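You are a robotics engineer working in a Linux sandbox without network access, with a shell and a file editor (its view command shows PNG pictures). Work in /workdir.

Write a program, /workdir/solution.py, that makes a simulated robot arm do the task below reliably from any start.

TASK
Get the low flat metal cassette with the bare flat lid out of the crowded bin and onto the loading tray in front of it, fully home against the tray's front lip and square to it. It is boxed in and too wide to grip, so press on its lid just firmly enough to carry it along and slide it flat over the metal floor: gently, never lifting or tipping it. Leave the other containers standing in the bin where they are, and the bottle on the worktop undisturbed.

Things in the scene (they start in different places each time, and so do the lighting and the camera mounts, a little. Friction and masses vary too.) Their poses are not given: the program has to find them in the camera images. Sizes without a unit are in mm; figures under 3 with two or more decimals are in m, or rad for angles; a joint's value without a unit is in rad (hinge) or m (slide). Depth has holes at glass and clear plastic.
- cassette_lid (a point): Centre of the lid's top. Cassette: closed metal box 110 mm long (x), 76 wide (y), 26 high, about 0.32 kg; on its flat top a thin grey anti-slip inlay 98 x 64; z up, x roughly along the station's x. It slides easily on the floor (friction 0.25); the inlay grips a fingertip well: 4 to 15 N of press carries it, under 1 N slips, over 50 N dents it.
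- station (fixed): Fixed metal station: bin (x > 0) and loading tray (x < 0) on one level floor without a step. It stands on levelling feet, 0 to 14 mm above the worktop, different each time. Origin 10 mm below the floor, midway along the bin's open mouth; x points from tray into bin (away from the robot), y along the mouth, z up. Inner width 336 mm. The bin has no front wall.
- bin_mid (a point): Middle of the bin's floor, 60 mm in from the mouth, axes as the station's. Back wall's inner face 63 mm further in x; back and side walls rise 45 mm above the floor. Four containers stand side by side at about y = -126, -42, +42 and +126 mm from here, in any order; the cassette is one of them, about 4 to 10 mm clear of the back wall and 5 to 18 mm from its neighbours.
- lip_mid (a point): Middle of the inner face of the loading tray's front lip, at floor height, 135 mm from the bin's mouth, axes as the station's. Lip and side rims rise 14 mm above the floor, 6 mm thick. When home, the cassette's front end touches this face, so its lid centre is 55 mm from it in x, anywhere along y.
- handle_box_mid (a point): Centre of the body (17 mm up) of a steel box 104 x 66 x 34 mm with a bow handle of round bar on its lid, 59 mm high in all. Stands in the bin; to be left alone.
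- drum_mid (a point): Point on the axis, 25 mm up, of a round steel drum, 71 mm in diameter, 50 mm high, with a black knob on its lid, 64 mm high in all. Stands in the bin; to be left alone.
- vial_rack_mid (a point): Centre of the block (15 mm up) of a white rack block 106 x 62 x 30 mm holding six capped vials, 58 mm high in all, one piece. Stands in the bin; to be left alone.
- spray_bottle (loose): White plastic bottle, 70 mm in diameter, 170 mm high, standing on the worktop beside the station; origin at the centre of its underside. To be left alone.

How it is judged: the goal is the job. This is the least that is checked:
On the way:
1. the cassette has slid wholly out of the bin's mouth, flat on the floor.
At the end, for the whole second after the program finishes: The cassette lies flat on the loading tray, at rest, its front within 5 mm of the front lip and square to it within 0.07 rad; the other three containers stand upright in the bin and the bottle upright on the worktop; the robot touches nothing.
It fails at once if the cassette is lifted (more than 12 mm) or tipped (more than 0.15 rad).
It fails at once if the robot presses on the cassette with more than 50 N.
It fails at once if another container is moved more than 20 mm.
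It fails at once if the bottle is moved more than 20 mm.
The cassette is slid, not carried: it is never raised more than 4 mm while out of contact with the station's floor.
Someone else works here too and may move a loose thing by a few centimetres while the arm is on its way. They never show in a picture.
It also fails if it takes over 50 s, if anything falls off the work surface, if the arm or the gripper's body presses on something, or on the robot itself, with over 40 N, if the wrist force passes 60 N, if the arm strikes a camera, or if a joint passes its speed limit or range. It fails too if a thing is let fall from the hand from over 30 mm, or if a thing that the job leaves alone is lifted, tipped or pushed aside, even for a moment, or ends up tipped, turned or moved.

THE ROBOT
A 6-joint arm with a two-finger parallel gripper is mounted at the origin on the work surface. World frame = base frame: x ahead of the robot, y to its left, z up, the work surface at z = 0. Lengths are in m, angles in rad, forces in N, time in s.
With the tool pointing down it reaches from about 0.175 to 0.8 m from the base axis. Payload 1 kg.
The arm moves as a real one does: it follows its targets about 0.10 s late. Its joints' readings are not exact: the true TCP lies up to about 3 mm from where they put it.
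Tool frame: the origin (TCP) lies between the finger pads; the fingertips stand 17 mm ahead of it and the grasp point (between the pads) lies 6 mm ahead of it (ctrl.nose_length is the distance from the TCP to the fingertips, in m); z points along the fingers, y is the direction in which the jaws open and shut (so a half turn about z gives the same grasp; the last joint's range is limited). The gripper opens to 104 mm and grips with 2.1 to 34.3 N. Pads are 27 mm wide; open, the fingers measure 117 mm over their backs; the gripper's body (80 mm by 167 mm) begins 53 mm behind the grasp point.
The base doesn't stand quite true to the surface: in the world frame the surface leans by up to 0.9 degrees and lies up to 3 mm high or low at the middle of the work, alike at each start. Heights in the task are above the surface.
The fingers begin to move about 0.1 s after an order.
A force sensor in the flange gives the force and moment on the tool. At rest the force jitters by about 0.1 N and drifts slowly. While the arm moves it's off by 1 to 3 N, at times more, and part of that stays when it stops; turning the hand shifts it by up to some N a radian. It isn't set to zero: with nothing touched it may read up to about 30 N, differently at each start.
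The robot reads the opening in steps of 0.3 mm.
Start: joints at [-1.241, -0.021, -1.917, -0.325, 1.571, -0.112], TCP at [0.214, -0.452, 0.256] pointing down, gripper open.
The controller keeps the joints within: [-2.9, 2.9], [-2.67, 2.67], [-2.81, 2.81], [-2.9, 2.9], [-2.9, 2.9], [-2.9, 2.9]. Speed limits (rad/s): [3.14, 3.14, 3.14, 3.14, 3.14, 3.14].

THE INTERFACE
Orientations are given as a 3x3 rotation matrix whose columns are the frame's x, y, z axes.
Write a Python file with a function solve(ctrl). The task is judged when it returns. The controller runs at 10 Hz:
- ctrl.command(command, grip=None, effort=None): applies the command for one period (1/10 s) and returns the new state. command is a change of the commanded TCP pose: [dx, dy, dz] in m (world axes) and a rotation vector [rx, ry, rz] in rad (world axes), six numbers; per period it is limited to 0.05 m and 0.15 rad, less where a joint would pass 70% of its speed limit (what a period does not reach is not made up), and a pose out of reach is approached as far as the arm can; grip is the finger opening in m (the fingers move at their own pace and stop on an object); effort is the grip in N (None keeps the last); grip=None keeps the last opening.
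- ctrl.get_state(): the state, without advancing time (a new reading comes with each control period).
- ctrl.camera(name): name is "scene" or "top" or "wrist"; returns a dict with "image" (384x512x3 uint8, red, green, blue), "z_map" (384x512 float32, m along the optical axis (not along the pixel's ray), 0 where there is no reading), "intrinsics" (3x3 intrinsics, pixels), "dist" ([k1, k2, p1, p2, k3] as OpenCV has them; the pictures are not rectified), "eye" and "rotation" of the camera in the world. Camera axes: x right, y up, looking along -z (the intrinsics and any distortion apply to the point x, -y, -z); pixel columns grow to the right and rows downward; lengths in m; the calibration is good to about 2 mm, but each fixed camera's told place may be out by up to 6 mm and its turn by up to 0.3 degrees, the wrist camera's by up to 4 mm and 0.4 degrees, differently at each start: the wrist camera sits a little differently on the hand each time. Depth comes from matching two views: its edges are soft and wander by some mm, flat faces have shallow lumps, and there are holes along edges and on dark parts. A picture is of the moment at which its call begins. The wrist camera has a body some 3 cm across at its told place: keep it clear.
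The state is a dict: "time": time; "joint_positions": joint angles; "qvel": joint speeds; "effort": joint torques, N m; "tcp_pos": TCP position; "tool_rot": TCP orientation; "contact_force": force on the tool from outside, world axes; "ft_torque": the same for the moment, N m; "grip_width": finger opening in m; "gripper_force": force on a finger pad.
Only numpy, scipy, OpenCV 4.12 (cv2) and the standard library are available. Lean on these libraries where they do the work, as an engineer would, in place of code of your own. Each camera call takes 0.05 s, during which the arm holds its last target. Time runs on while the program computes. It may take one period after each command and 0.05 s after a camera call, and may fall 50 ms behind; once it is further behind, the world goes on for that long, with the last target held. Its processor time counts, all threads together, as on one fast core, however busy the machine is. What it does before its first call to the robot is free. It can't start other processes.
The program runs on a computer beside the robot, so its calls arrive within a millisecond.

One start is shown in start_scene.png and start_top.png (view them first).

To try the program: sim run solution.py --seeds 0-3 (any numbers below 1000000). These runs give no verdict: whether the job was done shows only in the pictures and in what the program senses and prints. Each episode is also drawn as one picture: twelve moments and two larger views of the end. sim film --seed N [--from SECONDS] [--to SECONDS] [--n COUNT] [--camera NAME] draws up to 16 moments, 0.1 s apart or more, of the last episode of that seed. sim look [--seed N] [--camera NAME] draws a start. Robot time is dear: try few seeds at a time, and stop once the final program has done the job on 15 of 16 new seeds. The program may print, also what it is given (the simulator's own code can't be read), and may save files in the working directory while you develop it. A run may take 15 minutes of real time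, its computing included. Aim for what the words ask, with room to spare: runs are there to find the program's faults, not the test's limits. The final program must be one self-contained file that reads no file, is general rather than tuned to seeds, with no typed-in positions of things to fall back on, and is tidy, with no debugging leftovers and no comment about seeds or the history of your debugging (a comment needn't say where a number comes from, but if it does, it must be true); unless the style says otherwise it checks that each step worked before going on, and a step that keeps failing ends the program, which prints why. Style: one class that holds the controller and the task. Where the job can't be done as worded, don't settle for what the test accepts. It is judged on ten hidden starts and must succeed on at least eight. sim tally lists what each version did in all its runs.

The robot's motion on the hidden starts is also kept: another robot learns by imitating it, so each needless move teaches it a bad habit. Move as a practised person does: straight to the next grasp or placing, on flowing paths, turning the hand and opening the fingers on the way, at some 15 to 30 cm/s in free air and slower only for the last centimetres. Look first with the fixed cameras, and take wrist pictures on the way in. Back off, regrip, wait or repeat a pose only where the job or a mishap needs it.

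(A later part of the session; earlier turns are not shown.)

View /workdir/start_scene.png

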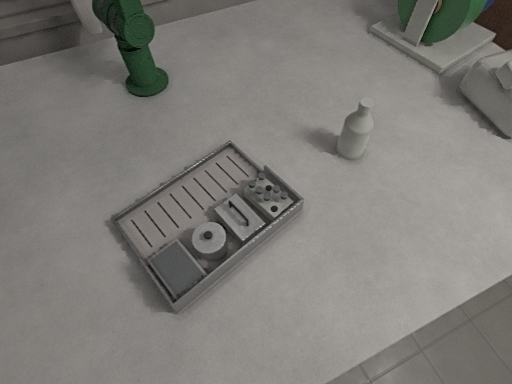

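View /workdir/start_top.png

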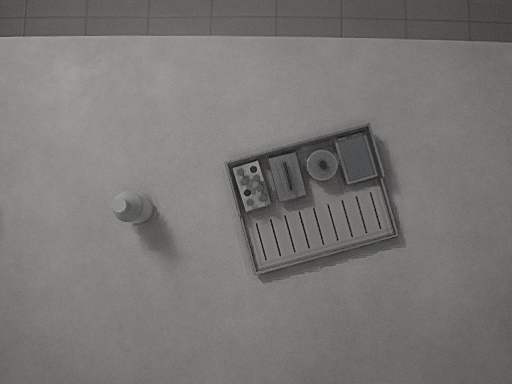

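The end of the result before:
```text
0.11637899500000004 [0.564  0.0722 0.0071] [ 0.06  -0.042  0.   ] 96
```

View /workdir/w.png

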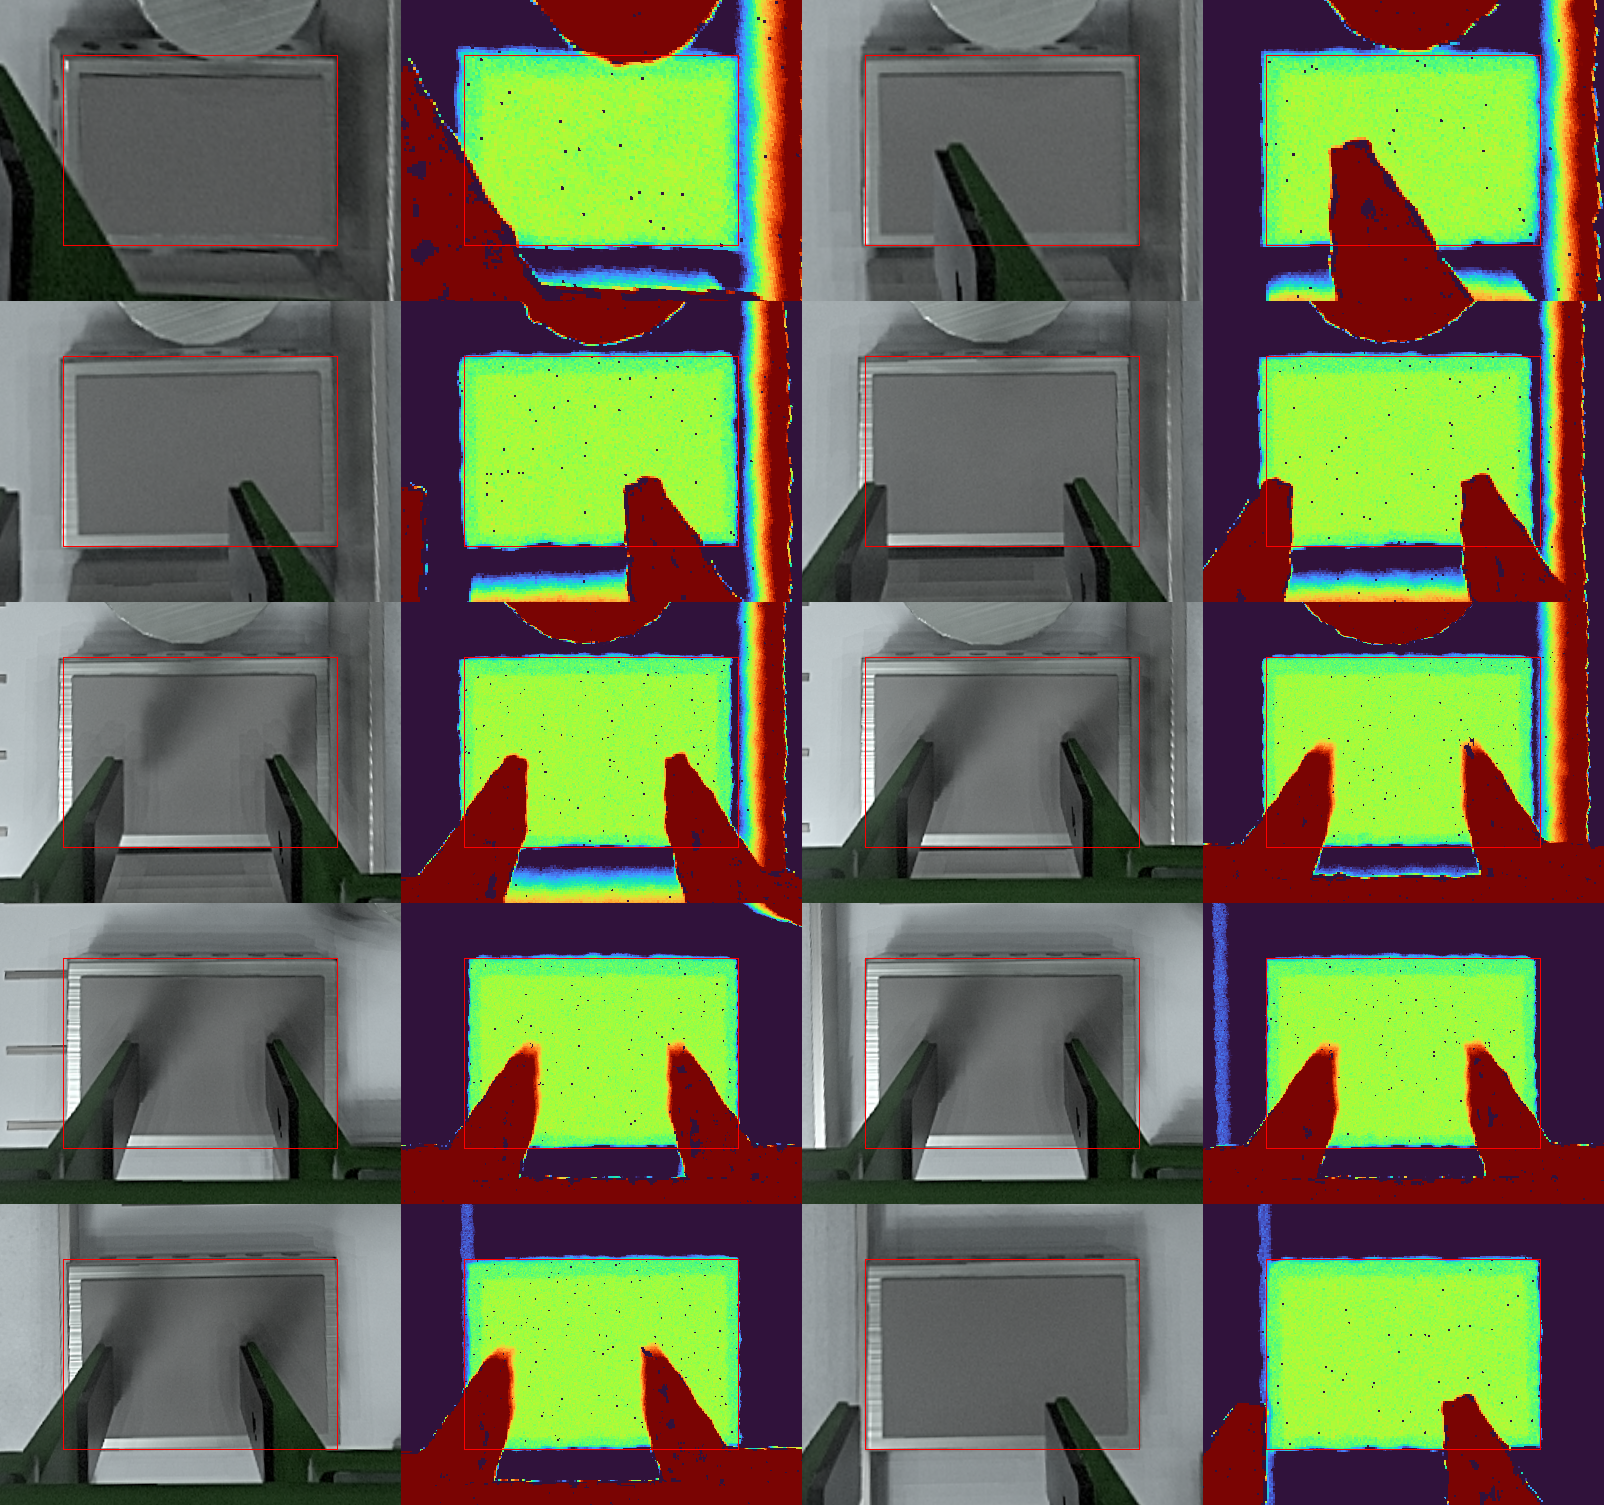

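```bash
cd /workdir; cat > solution.py <<'E'
"""Slide the flat cassette out of the bin and home against the tray's lip.

The fixed cameras find the station and the cassette's place in it. The hand
flies in on one curve while the wrist camera refines the aim, sets its
fingertips on the lid, and draws the cassette to the lip under a steady press.

Lengths are in m. The station frame used here has its origin on the floor,
midway along the bin's mouth, with x pointing into the bin.
"""
import cv2
import numpy as np
from scipy import ndimage
from scipy.optimize import least_squares
from scipy.spatial.transform import Rotation

PERIOD = 0.1

LID_HALF = np.array([0.055, 0.038])
INLAY_HALF = np.array([0.049, 0.032])
LID_HEIGHT = 0.026
SLOT_X = 0.060
SLOTS_Y = (-0.126, -0.042, 0.042, 0.126)
LIP_X = -0.135
BACK_X = 0.123
HALF_WIDTH = 0.168
RIM_HEIGHT = 0.014
RIM_THICKNESS = 0.006
HOME_X = LIP_X + LID_HALF[0]

# The jaws spread along the cassette, so the wrist camera looks from its side.
TOOL_IN_STATION = np.array([[0.0, -1.0, 0.0], [-1.0, 0.0, 0.0], [0.0, 0.0, -1.0]])
OPENING = 0.050
FOOTHOLD = np.array([0.016, 0.014])     # furthest the hand may be from the lid's centre

PRESS = 8.0                 # N on the lid
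STIFFNESS = 3300.0          # N/m of the arm when it presses down
BUMP = 20.0                 # N that no step should meet
TRAVEL_SPEED = 0.28
TRAVEL_ACCEL = 0.5
TOUCH_SPEED = 0.012
TOUCH_ZONE = 0.005          # height above the lid from which the hand feels its way
LOOK_DISTANCES = (0.14, 0.05)
SLIDE_SPEED = 0.10
SLIDE_ACCEL = 0.2
SEAT_SPEED = 0.015
SIDE_ROOM = 0.008           # clearance wanted beside the moving cassette
RETREAT = 0.08
HOME_GAP = 0.0025
HOME_SKEW = 0.035
ATTEMPTS = 3


class StepFailed(Exception):
    """A step did not have its intended result."""


def smoothstep(fraction):
    fraction = np.clip(fraction, 0.0, 1.0)
    return fraction * fraction * (3 - 2 * fraction)


def turn_2d(angle):
    return np.array([[np.cos(angle), -np.sin(angle)], [np.sin(angle), np.cos(angle)]])


def fit_plane(points, tolerances):
    """Coefficients of z = a x + b y + c for the dominant, nearly level plane."""
    design = np.c_[points[:, :2], np.ones(len(points))]
    plane = np.array([0.0, 0.0, np.median(points[:, 2])])
    for tolerance in tolerances:
        near = np.abs(design @ plane - points[:, 2]) < tolerance
        plane = np.linalg.lstsq(design[near], points[near, 2], rcond=None)[0]
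    return plane


def fit_rectangle(edge, half_size, pose, bands):
    """Refine a rectangle's (x, y, yaw) to outline points; None if too few agree."""
    def off_outline(pose, xy):
        return np.max(np.abs((xy - pose[:2]) @ turn_2d(pose[2])) - half_size, axis=1)

    for band in bands:
        near = edge[np.abs(off_outline(pose, edge)) < band]
        if len(near) < 60:
            return None
        pose = least_squares(off_outline, pose, args=(near,), loss="soft_l1", f_scale=band / 6,
                             x_scale=[1, 1, 20], max_nfev=12).x
    return pose


class CassetteSlider:
    def __init__(self, ctrl):
        self.ctrl = ctrl
        self.state = ctrl.get_state()
        self.rays = {}
        self.origin = self.axes = None      # the station frame in the world
        self.lid = None                     # x, y, yaw in the station frame
        self.lid_z = LID_HEIGHT
        self.lip_x = LIP_X
        self.lane_shift = 0.0
        self.force_zero = self.state["contact_force"]
        # The aim is where the fingertips are meant to be. What is sent is the
        # aim plus a trim that takes out the arm's sag and joint friction.
        self.aim_pos = self.tip_world()
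        self.aim_rot = Rotation.from_matrix(self.state["tool_rot"])
        self.sent_pos, self.sent_rot = self.state["tcp_pos"], self.aim_rot
        self.trim_pos, self.trim_rot = np.zeros(3), np.zeros(3)

    # ------------------------------------------------------------ geometry

    def to_station(self, points):
        return (points - self.origin) @ self.axes

    def to_world(self, points):
        return points @ self.axes.T + self.origin

    def tip_world(self):
        return self.state["tcp_pos"] + self.ctrl.nose_length * self.state["tool_rot"][:, 2]

    def tip(self):
        """Point midway between the fingertips, in the station frame."""
        return self.to_station(self.tip_world())

    def force(self):
        """Contact force on the hand, in the station frame."""
        return (self.state["contact_force"] - self.force_zero) @ self.axes

    def hand_rotation(self, yaw):
        turn = Rotation.from_rotvec([0.0, 0.0, yaw]).as_matrix()
        return Rotation.from_matrix(self.axes @ turn @ TOOL_IN_STATION)

    def lip_gap(self):
        return self.lid[0] - LID_HALF[0] - self.lip_x

    def is_home(self):
        return self.lip_gap() < HOME_GAP and abs(self.lid[2]) < HOME_SKEW

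    # ------------------------------------------------------- fixed cameras

    def cloud(self, name, shot):
        """World point of every pixel, NaN where there is no depth."""
        depth = shot["z_map"]
        if name not in self.rays:
            rows, cols = depth.shape
            pixels = np.dstack(np.meshgrid(np.arange(cols), np.arange(rows))).astype(np.float32)
            flat = cv2.undistortPoints(pixels.reshape(-1, 1, 2), shot["intrinsics"], shot["dist"])
            flat = flat.reshape(rows, cols, 2)
            self.rays[name] = np.dstack([flat[..., 0], -flat[..., 1], -np.ones_like(depth)])
        depth = np.where(depth > 0, depth, np.nan)
        return (self.rays[name] * depth[..., None]) @ shot["rotation"].T + shot["eye"]

    @staticmethod
    def find_station(points):
        """Worktop plane, station centre and station yaw from one view, or None."""
        x, y, z = np.moveaxis(points, -1, 0)
        in_reach = (np.hypot(x, y) < 0.9) & (x > 0.15) & (np.abs(z) < 0.25)
        table = fit_plane(points[in_reach][::11], (0.02, 0.008, 0.005))
        height = z - table[0] * x - table[1] * y - table[2]
        raised = (in_reach & (height > 0.006) & (height < 0.11)).astype(np.uint8)
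        raised = cv2.morphologyEx(raised, cv2.MORPH_CLOSE, np.ones((3, 3)))
        raised = cv2.morphologyEx(raised, cv2.MORPH_OPEN, np.ones((5, 5)))
        labels, _ = ndimage.label(raised)
        size = np.array([BACK_X - LIP_X, 2 * HALF_WIDTH]) + 2 * RIM_THICKNESS
        for label in np.argsort(-np.bincount(labels.ravel())[1:])[:4] + 1:
            blob = points[(labels == label) & in_reach & (height > 0.012)]
            if len(blob) < 1000:
                continue
            centre, sides, angle = cv2.minAreaRect(blob[:, :2].astype(np.float32))
            if np.all(np.abs(np.sort(sides) - size) < 0.06):
                yaw = np.radians(angle if sides[0] < sides[1] else angle + 90)
                return np.r_[table, centre, (yaw + np.pi / 2) % np.pi - np.pi / 2]
        return None

    def survey(self):
        """Find the station and the slot that holds the cassette."""
        clouds = [self.cloud(name, self.ctrl.camera(name)) for name in ("top", "scene")]
        fits = [fit for fit in map(self.find_station, clouds) if fit is not None]
        if not fits:
            raise StepFailed("neither fixed camera shows the station")
        slope_x, slope_y, level, x, y, yaw = np.mean(fits, axis=0)
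        up = np.array([-slope_x, -slope_y, 1.0])
        up /= np.linalg.norm(up)
        left = np.cross(up, [np.cos(yaw), np.sin(yaw), 0.0])
        left /= np.linalg.norm(left)
        self.axes = np.c_[np.cross(left, up), left, up]
        self.origin = (np.array([x, y, slope_x * x + slope_y * y + level])
                       - self.axes[:, 0] * (BACK_X + LIP_X) / 2)

        misfit = np.zeros(len(SLOTS_Y))
        floors = []
        for points in clouds:
            x, y, z = self.to_station(points.reshape(-1, 3)).T
            floors.append(np.median(z[(x > -0.11) & (x < -0.04) & (np.abs(y) < 0.14)]))
            for i, slot in enumerate(SLOTS_Y):
                top = z[(np.abs(x - SLOT_X) < 0.035) & (np.abs(y - slot) < 0.022)]
                misfit[i] += np.mean(np.abs(top - floors[-1] - LID_HEIGHT)) / len(clouds)
        if not misfit.min() < 0.008:
            raise StepFailed("no container in the bin has the cassette's low flat lid")
        self.origin += up * np.mean(floors)
        self.lid = np.array([SLOT_X, SLOTS_Y[np.argmin(misfit)], 0.0])

    # -------------------------------------------------------- wrist camera

    def sample(self, shot, picture, xy, interpolation):
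        """Values of a wrist picture at a 2-D array of places in the lid's plane."""
        world = self.to_world(np.dstack([xy, np.full(xy.shape[:2], self.lid_z)]))
        seen = (world - shot["eye"]) @ shot["rotation"] * [1, -1, -1]
        pixels, _ = cv2.projectPoints(seen.reshape(-1, 3), np.zeros(3), np.zeros(3),
                                      shot["intrinsics"], shot["dist"])
        return cv2.remap(picture.astype(np.float32), pixels.reshape(xy.shape).astype(np.float32),
                         None, interpolation, borderValue=np.nan)

    def lid_from_depth(self, shot, heights):
        """Pose of the lid's outline near where it is expected, or None."""
        cell = 0.001
        grid = np.dstack(np.meshgrid(np.arange(-110, 111), np.arange(-65, 66))) * cell + self.lid[:2]
        height = self.sample(shot, heights, grid, cv2.INTER_NEAREST)
        level = np.abs(height) < 0.0025
        other = (height < 0.04) & ~level        # anything higher may be a finger
        score = cv2.blur(level.astype(np.float32) - other, tuple(np.rint(2 * LID_HALF / cell).astype(int)),
                         borderType=cv2.BORDER_CONSTANT)
        best = np.unravel_index(np.argmax(score), score.shape)
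        if score[best] < 0.4:
            return None
        broad = cv2.morphologyEx(cv2.medianBlur(level.astype(np.uint8), 3), cv2.MORPH_OPEN, np.ones((7, 7)))
        brink = (ndimage.binary_dilation(height > -0.005) & (height < -0.005)
                 & ndimage.binary_dilation(broad, iterations=3))
        return fit_rectangle(grid[brink], LID_HALF + cell, np.r_[grid[best], self.lid[2]], (0.008, 0.003))

    def lid_from_inlay(self, shot, heights, pose):
        """Sharpen a lid pose on the inlay's edges, or None if they don't show."""
        across = np.linspace(-0.003, 0.003, 25)
        rulers = []
        for axis in (0, 1):
            along = np.arange(0.004 - INLAY_HALF[1 - axis], INLAY_HALF[1 - axis] - 0.004, 0.0015)
            for side in (-1, 1):
                ruler = np.dstack(np.meshgrid(side * (INLAY_HALF[axis] + across), along))
                rulers.append(ruler if axis == 0 else ruler[..., ::-1])
        rulers = np.concatenate(rulers) @ turn_2d(pose[2]).T + pose[:2]
        grey = self.sample(shot, shot["image"].mean(axis=2), rulers, cv2.INTER_LINEAR)
        hidden = np.any(self.sample(shot, heights, rulers, cv2.INTER_NEAREST) > 0.003, axis=1)
        contrast = np.nan_to_num(np.abs(ndimage.gaussian_filter1d(grey, 2.5, axis=1, order=1)))
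        peak = np.argmax(contrast, axis=1)
        clear = ~hidden & (contrast.max(axis=1) > 0.8) & (peak > 1) & (peak < len(across) - 2)
        return fit_rectangle(rulers[np.arange(len(peak)), peak][clear], INLAY_HALF, pose, (0.003, 0.0012))

    def find_lip(self, points):
        """The lip's inner face as (x at the cassette's y, yaw), or None."""
        x, y, z = np.moveaxis(points, -1, 0)
        crest = points[(np.abs(x - self.lip_x) < 0.025) & (np.abs(y) < HALF_WIDTH - 0.02)
                       & (np.abs(z - (self.lid_z - LID_HEIGHT + RIM_HEIGHT)) < 0.002)][:, :2]
        crest = crest[np.any(np.abs(crest - self.lid[:2]) > LID_HALF + 0.008, axis=1)]
        if len(crest) < 150 or np.ptp(crest[:, 1]) < 0.03:
            return None
        dx, dy, x0, y0 = cv2.fitLine(crest.astype(np.float32), cv2.DIST_L2, 0, 1e-4, 1e-3).ravel()
        if np.ptp(crest[:, 1]) < 0.08:          # too short a piece to give a direction
            return x0 + RIM_THICKNESS / 2, 0.0
        return x0 + (self.lid[1] - y0) * dx / dy + RIM_THICKNESS / 2, -np.arctan(dx / dy)

    def choose_lane(self, points):
        """Sideways shift that keeps the moving cassette clear of its neighbours."""
        depth = np.nan_to_num(points[..., 2], nan=-1.0).astype(np.float32)
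        steady = cv2.morphologyEx(depth, cv2.MORPH_GRADIENT, np.ones((3, 3))) < 0.008
        x, y, z = np.moveaxis(points, -1, 0)
        taller = (steady & (x > 0) & (x < self.lid[0] + 0.04)
                  & (z > self.lid_z + 0.002) & (z < self.lid_z + 0.03))
        gaps = []
        for side in (-1, 1):
            beside = side * (y[taller] - self.lid[1]) - LID_HALF[1]
            beside = np.sort(beside[beside > 0])
            gaps.append(beside[15] if len(beside) > 15 else SIDE_ROOM)
        right, left = gaps
        return np.clip((left - right) / 2, -max(SIDE_ROOM - left, 0), max(SIDE_ROOM - right, 0))

    def look(self, shot, overview=False):
        """Update the lid and lip from a wrist picture; False if the lid isn't seen.

        A picture from high up (overview) also corrects the station's heading and
        chooses the way out between the neighbours.
        """
        points = self.to_station(self.cloud("wrist", shot))
        x, y, z = np.moveaxis(points, -1, 0)
        top = z[(np.abs(x - self.lid[0]) < 0.03) & (np.abs(y - self.lid[1]) < 0.018)
                & (np.abs(z - self.lid_z) < 0.015)]
        if len(top) < 200:
            return False
        self.lid_z = np.median(top)
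        heights = z - self.lid_z
        rough = self.lid_from_depth(shot, heights)
        if rough is None:
            return False
        sharp = self.lid_from_inlay(shot, heights, rough)
        self.lid = rough if sharp is None else sharp
        if overview:
            self.lane_shift = self.choose_lane(points)
        lip = self.find_lip(points)
        if lip is not None:
            self.lip_x, lip_yaw = lip
            if overview:
                self.turn_station(0.6 * lip_yaw)
        return True

    def turn_station(self, angle):
        """Turn the station frame about the lid's centre."""
        centre = np.r_[self.lid[:2], 0.0]
        pivot = self.to_world(centre)
        self.axes = self.axes @ Rotation.from_rotvec([0.0, 0.0, angle]).as_matrix()
        self.origin = pivot - self.axes @ centre
        self.lid[2] -= angle

    # -------------------------------------------------------------- motion

    def move(self, pos, rot, trim=None):
        """Aim the fingertips at a world pose for one period.

        trim names the station axes on which the tracking error is taken out; the
        arm runs about a period late, so it is compared with the previous aim.
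        """
        target_rot = Rotation.from_rotvec(self.trim_rot) * rot
        target = pos + self.trim_pos - self.ctrl.nose_length * rot.as_matrix()[:, 2]
        self.state = self.ctrl.command(
            np.r_[target - self.sent_pos, (target_rot * self.sent_rot.inv()).as_rotvec()], grip=OPENING)
        self.sent_pos, self.sent_rot = target, target_rot
        if trim is not None:
            axes = self.axes[:, trim]
            self.trim_pos += 0.35 * axes @ axes.T @ (self.aim_pos - self.tip_world())
            self.trim_rot += 0.25 * (self.aim_rot * Rotation.from_matrix(self.state["tool_rot"]).inv()).as_rotvec()
            self.trim_pos = np.clip(self.trim_pos, -0.01, 0.01)
            self.trim_rot = np.clip(self.trim_rot, -0.03, 0.03)
        self.aim_pos, self.aim_rot = pos, rot

    def press_step(self, gain):
        """Change of height that brings the press toward its set value."""
        step = gain * (self.force()[2] - PRESS) / STIFFNESS
        return max(step, -TOUCH_SPEED * PERIOD)

    def hover_point(self):
        return self.to_world(np.r_[self.lid[:2], self.lid_z + TOUCH_ZONE])

    def approach(self):
        """Fly to just above the lid: level above the bottle's height, then curving down."""
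        start, start_rot = self.aim_pos, self.aim_rot
        goal = planned_goal = self.hover_point()
        corner = np.r_[goal[:2], start[2]]
        u = np.linspace(0, 1, 200)[:, None]
        curve = (1 - u) ** 3 * start + 3 * u * (1 - u) * corner + u ** 3 * goal
        arc = np.r_[0, np.cumsum(np.linalg.norm(np.diff(curve, axis=0), axis=1))]
        looks = [distance for distance in LOOK_DISTANCES if distance < arc[-1]]
        done, speed, seen, shot, readings = 0.0, 0.0, False, None, []
        while done < arc[-1]:
            left = arc[-1] - done
            speed = min(speed + TRAVEL_ACCEL * PERIOD, TRAVEL_SPEED, TOUCH_SPEED + 2.6 * left)
            done += speed * PERIOD
            goal = goal + 0.4 * (self.hover_point() - goal)
            pos = np.array([np.interp(done, arc, axis) for axis in curve.T]) + goal - planned_goal
            turn = (self.hand_rotation(self.lid[2]) * start_rot.inv()).as_rotvec()
            rot = Rotation.from_rotvec(turn * smoothstep(done / (0.7 * arc[-1]))) * start_rot
            self.move(pos, rot, trim=[0, 1] if left < 0.06 else None)
            readings.append(self.state["contact_force"])
            self.force_zero = np.median(readings[-5:], axis=0)
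            if np.linalg.norm(self.force()) > BUMP / 2:
                raise StepFailed("the hand met something on its way in")
            if shot is not None:                # worked out while the arm moves on
                seen |= self.look(shot, overview=not seen)
                shot = None
            elif looks and left < looks[0]:
                looks.pop(0)
                shot = self.ctrl.camera("wrist")
            elif not looks and not seen:
                raise StepFailed("the wrist camera does not show the lid")

    def press(self):
        """Feel down onto the lid and check that both fingertips are on the inlay."""
        aim = self.to_station(self.aim_pos)
        while self.force()[2] < 0.7 * PRESS:
            if aim[2] < self.lid_z - 0.018:
                raise StepFailed("the fingertips did not meet the lid")
            aim[2] += self.press_step(0.5)
            self.move(self.to_world(aim), self.aim_rot)
        self.check_foothold(self.ctrl.camera("wrist"), self.tip())

    def check_foothold(self, shot, tip):
        """Find the lid under the hand, which was at tip when the picture was taken."""
        if not self.look(shot):
            raise StepFailed("the cassette is not under the hand")
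        if np.any(np.abs(tip[:2] - self.lid[:2]) > FOOTHOLD):
            raise StepFailed("the fingertips are off the middle of the lid")

    def slide(self):
        """Draw the cassette along the floor, squaring it, until the lip stops it."""
        start = self.to_station(self.aim_pos)
        aim, skew = start.copy(), self.lid[2]
        lead = self.tip()[0] - self.lid[0]
        checked, speed, drags, stalled = False, 0.0, [], 0
        while stalled < 2:
            self.lid[0] = self.tip()[0] - lead
            gap = self.lip_gap()
            if gap < -0.005:
                break
            if self.tip()[0] - aim[0] > 0.035 or np.linalg.norm(self.force()) > BUMP:
                raise StepFailed("the cassette jammed on its way")
            if not checked and gap < 0.045:
                checked, tip = True, self.tip()
                self.check_foothold(self.ctrl.camera("wrist"), tip)
                lead = tip[0] - self.lid[0]
            braking = SEAT_SPEED + 2.5 * max(gap - speed * PERIOD - 0.003, 0.0)
            speed = min(speed + SLIDE_ACCEL * PERIOD, SLIDE_SPEED, braking)
            aim[0] -= speed * PERIOD
            aim[1] = start[1] + self.lane_shift * smoothstep((start[0] - aim[0]) / 0.04)
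            aim[2] += self.press_step(0.2)
            yaw = skew * (1 - smoothstep((start[0] - aim[0]) / 0.1))
            self.move(self.to_world(aim), self.hand_rotation(yaw), trim=[1])
            drag = self.force()[0]
            at_lip = self.lip_gap() < 0.008 and len(drags) > 2 and drag > np.median(drags) + 2.0
            stalled = stalled + 1 if at_lip else 0
            drags.append(drag)
        self.lid[0] = max(self.lid[0], self.lip_x + LID_HALF[0])

    def lift_off(self):
        """Let the arm's sideways strain go and rise clear of the lid."""
        start = self.aim_pos
        relax = 0.6 * self.axes[:, 0] * ((self.tip_world() - start) @ self.axes[:, 0])
        rise = self.axes[:, 2] * max(self.lid_z + RETREAT - self.to_station(start)[2], 0.0)
        for fraction in np.linspace(0, 1, 9)[1:]:
            self.move(start + relax + rise * smoothstep(fraction), self.aim_rot)

    # ---------------------------------------------------------------- task

    def run(self):
        try:
            self.survey()
        except StepFailed as failure:
            print(f"Stopped: {failure}.")
            return
        for attempt in range(1, ATTEMPTS + 1):
            try:
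                self.approach()
                self.press()
                self.slide()
            except StepFailed as failure:
                print(f"Attempt {attempt}: {failure}.")
            self.lift_off()
            if not self.look(self.ctrl.camera("wrist")):
                print(f"Attempt {attempt}: the cassette is not in view afterwards.")
                continue
            print(f"Attempt {attempt}: the cassette is {1000 * self.lip_gap():.1f} mm from the lip, "
                  f"{self.lid[2]:.3f} rad off square.")
            if self.is_home():
                return
        print(f"Stopped: the cassette is not home after {ATTEMPTS} attempts.")


def solve(ctrl):
    cv2.setNumThreads(1)
    CassetteSlider(ctrl).run()
E
cat > tail.txt <<'E'

import pickle, time, os
class Dev(CassetteSlider):
    def move(s,pos,rot,trim=None):
        import sys
        super().move(pos,rot,trim)
        s.D['log'].append((sys._getframe(1).f_code.co_name,s.state['time'],s.to_station(pos),s.tip(),(Rotation.from_matrix(s.state['tool_rot'])*rot.inv()).as_rotvec()@s.axes,s.force(),s.state['ft_torque']@s.axes,s.state))
    def lid_from_inlay(s,shot,h,pose):
        r=super().lid_from_inlay(shot,h,pose); s.dd=None if r is None else ((r-pose)*1e3).round(1); return r
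    def find_lip(s,p):
        s.ll=super().find_lip(p); return s.ll
    def look(s,shot,overview=False):
        s.dd=s.ll=None; t=time.process_time()
        ok=super().look(shot,overview)
        s.D['w'].append((shot,s.origin.copy(),s.axes.copy(),s.lid.copy(),s.lid_z))
        print('look t%.1f'%s.state['time'],ok,'lid',(s.lid*1e3).round(1),'z%.1f'%(s.lid_z*1e3),'tip',(s.tip()*1e3).round(1),'d',s.dd,'lip',s.ll and (np.array(s.ll)*1e3).round(1),'lane%.1f'%(s.lane_shift*1e3),'%dms'%((time.process_time()-t)*1e3))
        return ok
def solve(ctrl):
    cv2.setNumThreads(1); np.set_printoptions(suppress=True,linewidth=200)
    r=Dev(ctrl); r.D=dict(log=[],w=[]); cam=ctrl.camera
    class W:
        nose_length=ctrl.nose_length
        command=staticmethod(ctrl.command)
        def camera(s,n):
            c=cam(n)
            if n!='wrist': r.D[n]=c
            return c
    r.ctrl=W(); r.run()
    L=[l for l in r.D['log'] if l[0]=='slide']
    if L:
        F=np.array([l[5] for l in L]); T=np.array([l[3] for l in L])
        print('fz %.1f..%.1f fxmax %.1f |fy| %.1f  y range %.1f  slide %.1fs press %.1fs'%(F[:,2].min(),F[:,2].max(),F[:,0].max(),abs(F[:,1]).max(),np.ptp(T[:,1])*1e3,len(L)/10,sum(l[0]=='press' for l in r.D['log'])/10))
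    r.D['end']=cam('top'); r.D['endscene']=cam('scene')
    n='data/r_%d.pkl'%(time.time()*1000%1e9); print(n); pickle.dump(r.D,open(n,'wb'))
E
cat > showlog.py <<'E'
import pickle,sys,numpy as np
np.set_printoptions(suppress=True,linewidth=200)
D=pickle.load(open(sys.argv[1],'rb'))
for l in D['log'][int(sys.argv[2]) if len(sys.argv)>2 else 0:]: print('%-8s %5.2f'%l[:2],(l[2]*1e3).round(1),(l[3]*1e3).round(1),(l[4]*1e3).round(1),l[5].round(1),l[6].round(2))
E
cat solution.py tail.txt > dev.py; sim run dev.py --seeds 0,2
```

```text
seed 0: ran (9.65 s)
  peaks (forces smoothed over 0.04 s; joint_speed as a share of its limit): {'wrist_N': 8.86, 'joint_speed': 0.38}
  printed:
    look t2.8 True lid [ 59.8  48.3 -11.8] z24.1 tip [ 57.9  37.1 132.2] d [ -2.1   1.1 -13.1] lip [-137.5   14.3] lane0.0 53ms
    look t3.2 True lid [ 59.2  47.9 -14.1] z24.0 tip [60.9 45.1 59.6] d [ 1.7  0.3 -1.6] lip [-137.    0.] lane0.0 27ms
    look t4.7 True lid [ 59.6  47.8 -13.7] z24.0 tip [60.  48.6 24.3] d [  2.1   1.7 -15.3] lip None lane0.0 35ms
    look t6.0 True lid [-37.4  47.5   1.3] z23.8 tip [-37.1  48.1  24. ] d [  2.2   1.3 -11. ] lip [-137.8    6.3] lane0.0 43ms
    look t8.2 True lid [-84.1  48.    8.7] z23.6 tip [-91.5  47.7  99.1] d [  2.1   1.4 -12.2] lip [-138.1    3.6] lane0.0 27ms
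    Attempt 1: the cassette is -1.0 mm from the lip, 0.009 rad off square.
    fz 4.6..8.5 fxmax 6.0 |fy| 1.4  y range 1.9  slide 2.6s press 0.9s
    data/r_213461250.pkl
seed 2: ran (8.75 s)
  peaks (forces smoothed over 0.04 s; joint_speed as a share of its limit): {'wrist_N': 8.45, 'joint_speed': 0.41}
  printed:
    look t2.2 True lid [  64.7 -120.8  -21.7] z22.8 tip [  59.4 -128.4  120.1] d None lip [-132.7    8. ] lane5.3 49ms
    look t2.6 True lid [  64.6 -120.6  -77.9] z22.6 tip [  64.1 -125.2   64.7] d [  0.    0.  -61.3] lip [-131.6    9.4] lane5.3 43ms
    look t4.1 True lid [  66.8 -121.1  -11.8] z22.7 tip [  65.7 -120.4   24.5] d None lip None lane5.3 32ms
    look t5.5 True lid [ -39.  -114.3   28. ] z22.5 tip [ -41.3 -115.    24.2] d [ 0.9  1.5 16.9] lip [-132.    0.] lane5.3 27ms
    look t7.3 True lid [ -79.  -115.1    2.7] z22.4 tip [ -83.8 -116.2   97.9] d [-2.   2.  21.7] lip None lane5.3 27ms
    Attempt 1: the cassette is -2.0 mm from the lip, 0.003 rad off square.
    fz 4.3..7.9 fxmax 5.4 |fy| 1.2  y range 5.5  slide 2.3s press 0.8s
    data/r_213461626.pkl
seed 0 drawn, picture: /workdir/pics/film_9_0.png
seed 2 drawn, picture: /workdir/pics/film_9_2.png
2 run
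```

```bash
cd /workdir; cat > t4.py <<'E'
import pickle,sys,numpy as np,cv2
from solution import *
np.set_printoptions(precision=1,suppress=True,linewidth=200)
class C:
    nose_length=.017
    def __init__(s,D): s.D=D
    def get_state(s): return s.D['log'][0][-1]
rows=[]
for f in sys.argv[1:]:
    D=pickle.load(open(f,'rb')); r=CassetteSlider(C(D)); out=[]
    for c,r.origin,r.axes,lid,r.lid_z in D['w'][:5]:
        r.lid=lid.copy(); r.lid[2]=0; r.lip_x=LIP_X; r.look(c)
        P=r.to_station(r.cloud('wrist',c)); print((r.lid*1e3))
        grid=np.dstack(np.meshgrid(np.arange(-200,201),np.arange(-150,151)))*.0004@turn_2d(r.lid[2]).T+r.lid[:2]
        im=np.clip(np.nan_to_num(r.sample(c,c['image'].mean(2),grid,cv2.INTER_LINEAR))*1.6,0,255).astype(np.uint8); im=np.dstack([im]*3)
        h=r.sample(c,P[...,2]-r.lid_z,grid,cv2.INTER_NEAREST)
        hc=cv2.applyColorMap(np.clip(np.nan_to_num(h,nan=-1)/0.03*255+128,0,255).astype(np.uint8),cv2.COLORMAP_TURBO)
        for a in(im,hc): cv2.rectangle(a,(200-137,150-95),(200+137,150+95),(0,0,255),1)
        out.append(np.vstack([im,hc]))
    rows.append(np.hstack(out+[out[0]*0]*(5-len(out))))
cv2.imwrite('w.png',np.vstack(rows))
E
python3 t4.py data/r_*; python3 showlog.py data/r_213461626.pkl
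```

View /workdir/w.png

View /workdir/pics/film_9_2.png

```text
[59.7 48.2 -9.2]
[ 59.1  47.9 -14.2]
[ 59.6  47.8 -11.6]
[-37.4  47.5   1.6]
[-84.   48.    9.5]
[  64.5 -120.2  -76.5]
[  63.1 -118.4   -6.5]
[  66.8 -121.    -5.2]
[ -38.9 -114.3   29.3]
[ -79.1 -115.1    5.4]
approach  0.20 [-216.3 -486.3  210.7] [-219.3 -490.2  211. ] [-0.7 -0.4 -1.3] [-0.3 -0.2 -0.5] [ 0.08 -0.09  0.03]
approach  0.30 [-210.2 -478.3  210.7] [-216.3 -487.6  212.5] [-6.4  0.5 -0.4] [-0.4 -0.5  0.2] [ 0.05 -0.06  0.03]
approach  0.40 [-201.  -466.5  210.6] [-209.2 -479.4  213. ] [-7.3 -1.1  4.9] [-0.1 -0.2 -0.1] [ 0.07 -0.09  0.01]
approach  0.50 [-188.8 -450.7  210.6] [-199.5 -467.1  213.1] [-7.2 -1.1 14. ] [ 0.4 -0.4  0.3] [ 0.07 -0.11  0.03]
approach  0.60 [-173.5 -430.9  210.6] [-186.9 -451.   213.1] [-7.1 -0.7 27. ] [-0.4  0.2  0. ] [ 0.08 -0.09  0.05]
approach  0.70 [-156.4 -408.7  210.5] [-171.6 -431.4  213. ] [-6.9 -0.4 41.5] [1.5 0.9 0.8] [ 0.07 -0.1   0.02]
approach  0.80 [-139.3 -386.6  210.4] [-154.7 -409.6  213. ] [-6.7 -0.1 52. ] [ 0.  -0.   1.9] [ 0.07 -0.13  0.03]
approach  0.90 [-122.1 -364.4  210.1] [-137.7 -387.3  213.1] [-7.  -0.3 59.5] [ 1.2 -0.8  0.9] [ 0.08 -0.13  0.04]
approach  1.00 [-105.  -342.2  209.8] [-121.3 -364.5  212.1] [-5.8  1.7 64.6] [-0.2  0.6  0.5] [ 0.06 -0.11  0.04]
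approach  1.10 [ -87.9 -320.1  209.3] [-104.3 -342.3  211.7] [-6.   2.4 67. ] [ 0.5 -0.7 -0.3] [ 0.07 -0.12  0.04]
approach  1.20 [ -70.8 -297.9  208.5] [ -87.3 -320.3  211.2] [-6.2  3.  66. ] [-1.4 -0.7 -1. ] [ 0.06 -0.12  0.04]
approach  1.30 [ -53.7 -275.8  207.4] [ -70.3 -298.3  210.5] [-6.4  3.7 60.5] [ 0.4 -1.5 -1.2] [ 0.05 -0.13  0.05]
approach  1.40 [ -36.6 -253.7  205.8] [ -53.2 -276.3  209.4] [-6.7  4.2 54.4] [ 1.  -0.8 -2. ] [ 0.03 -0.13  0.05]
approach  1.50 [ -19.6 -231.6  203.4] [ -36.2 -254.3  207.7] [-6.9  4.5 46. ] [ 0.7 -0.7 -0.7] [ 0.01 -0.11  0.05]
approach  1.60 [  -2.6 -209.6  199.8] [ -19.1 -232.3  205.3] [-7.2  4.7 35.5] [-0.9  1.7  0.1] [ 0.01 -0.13  0.06]
approach  1.70 [  14.1 -187.9  194.2] [  -2.2 -210.5  201.6] [-7.6  4.6 22.7] [-0.3  0.2 -0. ] [ 0.02 -0.12  0.05]
approach  1.80 [  30.2 -166.9  185.1] [  14.6 -188.9  195.7] [-8.2  4.1  7.6] [-0.9  0.6  0.6] [ 0.04 -0.12  0.05]
approach  1.90 [  44.3 -148.4  169.8] [  30.6 -168.   186.1] [-8.6  3.  -0.7] [-0.8  0.   2.7] [ 0.03 -0.13  0.04]
approach  2.00 [  53.8 -135.7  146.9] [  44.4 -147.7  170.4] [-6.   1.7  1.7] [-1.8  1.5  0.5] [ 0.02 -0.12  0.03]
approach  2.10 [  58.3 -129.6  120. ] [  54.1 -135.4  148.6] [-5.1  0.1  1.4] [ 1.3  1.6 -0. ] [ 0.15 -0.16  0.06]
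approach  2.25 [  59.8 -127.3   95.8] [  59.5 -128.4  120.1] [-6.  -0.   0.9] [-0.4 -0.5  1.3] [ 0.02 -0.12  0.05]
approach  2.35 [  62.  -124.5   76.5] [  61.  -127.    99.5] [-8.4  1.3 13.3] [ 0.4  1.  -0.1] [ 0.02 -0.1   0.05]
approach  2.45 [  63.2 -122.9   62.3] [  62.3 -125.8   80.3] [-7.9  3.   1.2] [ 0.4 -0.7 -0.6] [ 0.02 -0.11  0.04]
approach  2.60 [  63.8 -122.1   52. ] [  64.1 -125.2   64.7] [-8.6  1.1 -2.5] [ 0.8 -0.9  0.9] [ 0.02 -0.12  0.04]
approach  2.70 [  64.2 -121.5   44.3] [  64.6 -123.9   55.6] [-7.1  1.1 42.5] [-0.4 -0.7  0.3] [ 0.02 -0.11  0.05]
approach  2.80 [  64.4 -121.1   38.7] [  64.4 -122.5   47.7] [-4.9  1.9  7.6] [-0.3  0.2 -1. ] [ 0.02 -0.09  0.02]
approach  2.90 [  64.5 -120.9   34.6] [  64.5 -121.5   41.9] [-2.9  1.6  2.1] [-0.4  0.3 -0.5] [-0.   -0.1   0.04]
approach  3.00 [  64.5 -120.8   31.6] [  64.5 -120.8   37.6] [-1.6  1.2  0.7] [ 0.7 -0.2  0.9] [-0.   -0.1   0.06]
approach  3.10 [  64.6 -120.7   29.3] [  64.5 -120.5   34.5] [-0.7  0.9  0.3] [ 0.3  0.3 -0.6] [ 0.01 -0.09  0.05]
approach  3.20 [  64.6 -120.6   27.7] [  64.6 -120.4   32.2] [-0.3  0.6  0.3] [ 0.3 -0.2  0.6] [ 0.   -0.09  0.05]
approach  3.30 [  64.6 -120.6   27.7] [  64.5 -120.3   30.7] [0.  0.8 0.3] [ 0.5 -0.2  0.4] [-0.02 -0.1   0.05]
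press     3.40 [  64.6 -120.6   26.5] [  64.7 -120.3   30.3] [ 0.  -0.1  0.3] [0.2 0.  0.2] [-0.   -0.1   0.04]
press     3.50 [  64.6 -120.6   25.3] [  64.7 -120.3   29.2] [ 0.1 -0.   0.5] [ 0.2 -0.   0.3] [ 0.01 -0.1   0.06]
press     3.60 [  64.6 -120.6   24.1] [  64.6 -120.3   27.9] [0.1 0.1 0.7] [0.2 0.  0.6] [-0.   -0.09  0.05]
press     3.70 [  64.6 -120.6   23. ] [  64.6 -120.3   26.7] [0.2 0.2 0.8] [ 0.  -0.1  0.4] [ 0.01 -0.1   0.05]
press     3.80 [  64.6 -120.6   21.8] [  64.6 -120.3   25.6] [0.2 0.2 0.9] [0.1 0.3 0.7] [ 0.01 -0.09  0.02]
press     3.90 [  64.6 -120.6   20.7] [  64.6 -120.3   24.5] [0.2 0.2 1. ] [-0.5  0.2  1.5] [ 0.01 -0.    0.04]
press     4.00 [  64.6 -120.6   19.8] [  65.2 -120.3   24.5] [-0.2 -2.3  1. ] [-2.2  0.8  5.5] [0.08 0.46 0.04]
press     4.10 [  64.6 -120.6   19.4] [  65.7 -120.4   24.5] [-0.5 -4.3  1.7] [-2.6  0.2  7.5] [0.07 0.65 0.05]
slide     4.25 [  62.6 -120.6   19.4] [  65.9 -119.9   24.5] [  1.2  -6.4 -47.8] [-2.1  0.8  7.9] [ 0.09  0.55 -0.01]
slide     4.35 [  58.6 -120.3   19.3] [  65.1 -118.9   24.7] [  2.5  -9.5 -10. ] [2.4 0.3 4.9] [-0.01 -0.39  0.01]
slide     4.45 [  52.6 -119.5   19.2] [  61.3 -118.9   24.6] [ 3.1 -8.6 -3.1] [2.8 1.2 5.3] [ 0.04 -0.39  0.02]
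slide     4.55 [  44.6 -118.    19. ] [  55.3 -119.1   24.6] [ 2.4 -6.9 -2. ] [2.8 0.6 5.3] [ 0.02 -0.4   0.05]
slide     4.65 [  34.6 -116.1   18.8] [  47.2 -118.9   24.5] [-0.  -4.9 -2.2] [ 3.3 -0.5  5.7] [-0.01 -0.4   0.06]
slide     4.75 [  24.6 -115.3   18.7] [  37.6 -118.1   24.4] [-1.8 -3.3 -2.8] [2.9 0.3 5.5] [-0.01 -0.39  0.05]
slide     4.85 [  14.6 -115.3   18.5] [  27.7 -117.2   24.4] [-2.7 -2.3 -2.6] [2.9 0.5 5.2] [-0.01 -0.41  0.04]
slide     4.95 [   4.6 -115.3   18.4] [  17.8 -116.1   24.3] [-2.5 -1.8 -1.8] [2.6 0.2 5.4] [-0.01 -0.42  0.05]
slide     5.05 [  -5.4 -115.3   18.2] [   8.  -115.3   24.3] [-1.3 -1.8 -1.2] [ 2.1 -0.   5.9] [-0.01 -0.41  0.04]
slide     5.15 [ -15.4 -115.3   18.1] [  -1.8 -114.6   24.3] [ 1.1 -2.  -0.8] [ 2.6 -0.6  6.1] [-0.01 -0.41  0.05]
slide     5.25 [ -25.4 -115.3   18. ] [ -11.7 -114.4   24.3] [ 1.8 -2.  -0.5] [3.2 0.8 6.6] [ 0.02 -0.43  0.05]
slide     5.35 [ -35.4 -115.3   17.9] [ -21.6 -114.6   24.2] [ 1.8 -1.9 -0. ] [2.7 0.6 6.6] [ 0.02 -0.42  0.05]
slide     5.45 [ -45.4 -115.3   17.8] [ -31.5 -114.8   24.2] [ 1.8 -1.7  0.2] [3.1 0.  6.6] [ 0.03 -0.44  0.06]
slide     5.55 [ -55.2 -115.3   17.7] [ -41.3 -115.    24.2] [ 1.5 -1.6  0.2] [2.6 0.2 7.1] [ 0.02 -0.44  0.04]
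slide     5.70 [ -62.6 -115.3   17.7] [ -51.6 -115.2   24.2] [ 1.  -1.4  0.2] [3.8 0.4 7.4] [ 0.02 -0.43  0.05]
slide     5.80 [ -68.5 -115.3   17.6] [ -58.  -115.3   24.2] [ 0.5 -1.2  0.2] [3.4 0.3 7.4] [ 0.01 -0.41  0.03]
slide     5.90 [ -73.1 -115.3   17.6] [ -63.7 -115.4   24.1] [ 0.2 -1.   0.1] [3.1 0.2 7.5] [ 0.01 -0.41  0.02]
slide     6.00 [ -76.6 -115.3   17.6] [ -68.2 -115.4   24.1] [ 0.  -0.8  0.1] [3.2 0.3 7.3] [ 0.02 -0.42  0.04]
slide     6.10 [ -79.3 -115.3   17.5] [ -71.7 -115.4   24.1] [-0.1 -0.7  0. ] [3.1 0.7 7.3] [ 0.01 -0.42  0.04]
slide     6.20 [ -81.3 -115.3   17.5] [ -74.3 -115.4   24.1] [-0.1 -0.6 -0. ] [3.8 0.7 7.4] [ 0.02 -0.4   0.07]
slide     6.30 [ -82.8 -115.3   17.5] [ -76.3 -115.4   24.1] [-0.1 -0.7 -0.1] [ 4.8 -0.1  6.5] [-0.01 -0.59  0.07]
slide     6.40 [ -84.3 -115.3   17.4] [ -77.5 -115.4   24.2] [-0.  -1.9 -0.2] [ 5.4 -0.4  4.6] [-0.01 -0.93  0.04]
slide     6.50 [ -85.8 -115.3   17.2] [ -78.7 -115.4   24.2] [-0.1 -3.1 -0.2] [ 5.3 -0.3  4.3] [ 0.01 -0.93  0.05]
lift_off  6.60 [ -81.5 -115.3   20.8] [ -79.9 -115.3   24.1] [ 0.2  1.  -0. ] [ 4.8 -0.8  4.4] [-0.06 -0.92  0.04]
lift_off  6.70 [ -81.5 -115.3   30.5] [ -82.4 -115.4   24.6] [ 0.4 17.1 -0.3] [ 1.3  0.6 -1. ] [ 0.01 -0.18  0.04]
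lift_off  6.80 [ -81.5 -115.3   44.2] [ -85.  -115.8   31.5] [-2.1 25.8 -0.5] [ 1.2  1.2 -1.3] [ 0.02 -0.11  0.06]
lift_off  6.90 [ -81.5 -115.3   59.8] [ -84.8 -115.9   44.8] [-1.9 25.6 -0.7] [-0.2  0.1 -0.4] [ 0.02 -0.1   0.06]
lift_off  7.00 [ -81.5 -115.3   75.5] [ -84.5 -116.1   60.2] [-2.6 24.9 -0.9] [ 0.9  0.1 -0.6] [ 0.02 -0.12  0.03]
lift_off  7.10 [ -81.5 -115.3   89.1] [ -84.2 -116.2   75.5] [-2.7 24.1 -0.9] [-0.1  0.5  0. ] [ 0.02 -0.11  0.06]
lift_off  7.20 [ -81.5 -115.3   98.8] [ -84.  -116.2   88.7] [-2.8 23.3 -1. ] [ 0.1  0.  -0.2] [ 0.01 -0.14  0.05]
lift_off  7.30 [ -81.5 -115.3  102.5] [ -83.8 -116.2   97.9] [-2.9 22.4 -1. ] [0.4 0.2 0.1] [-0.   -0.12  0.04]
```

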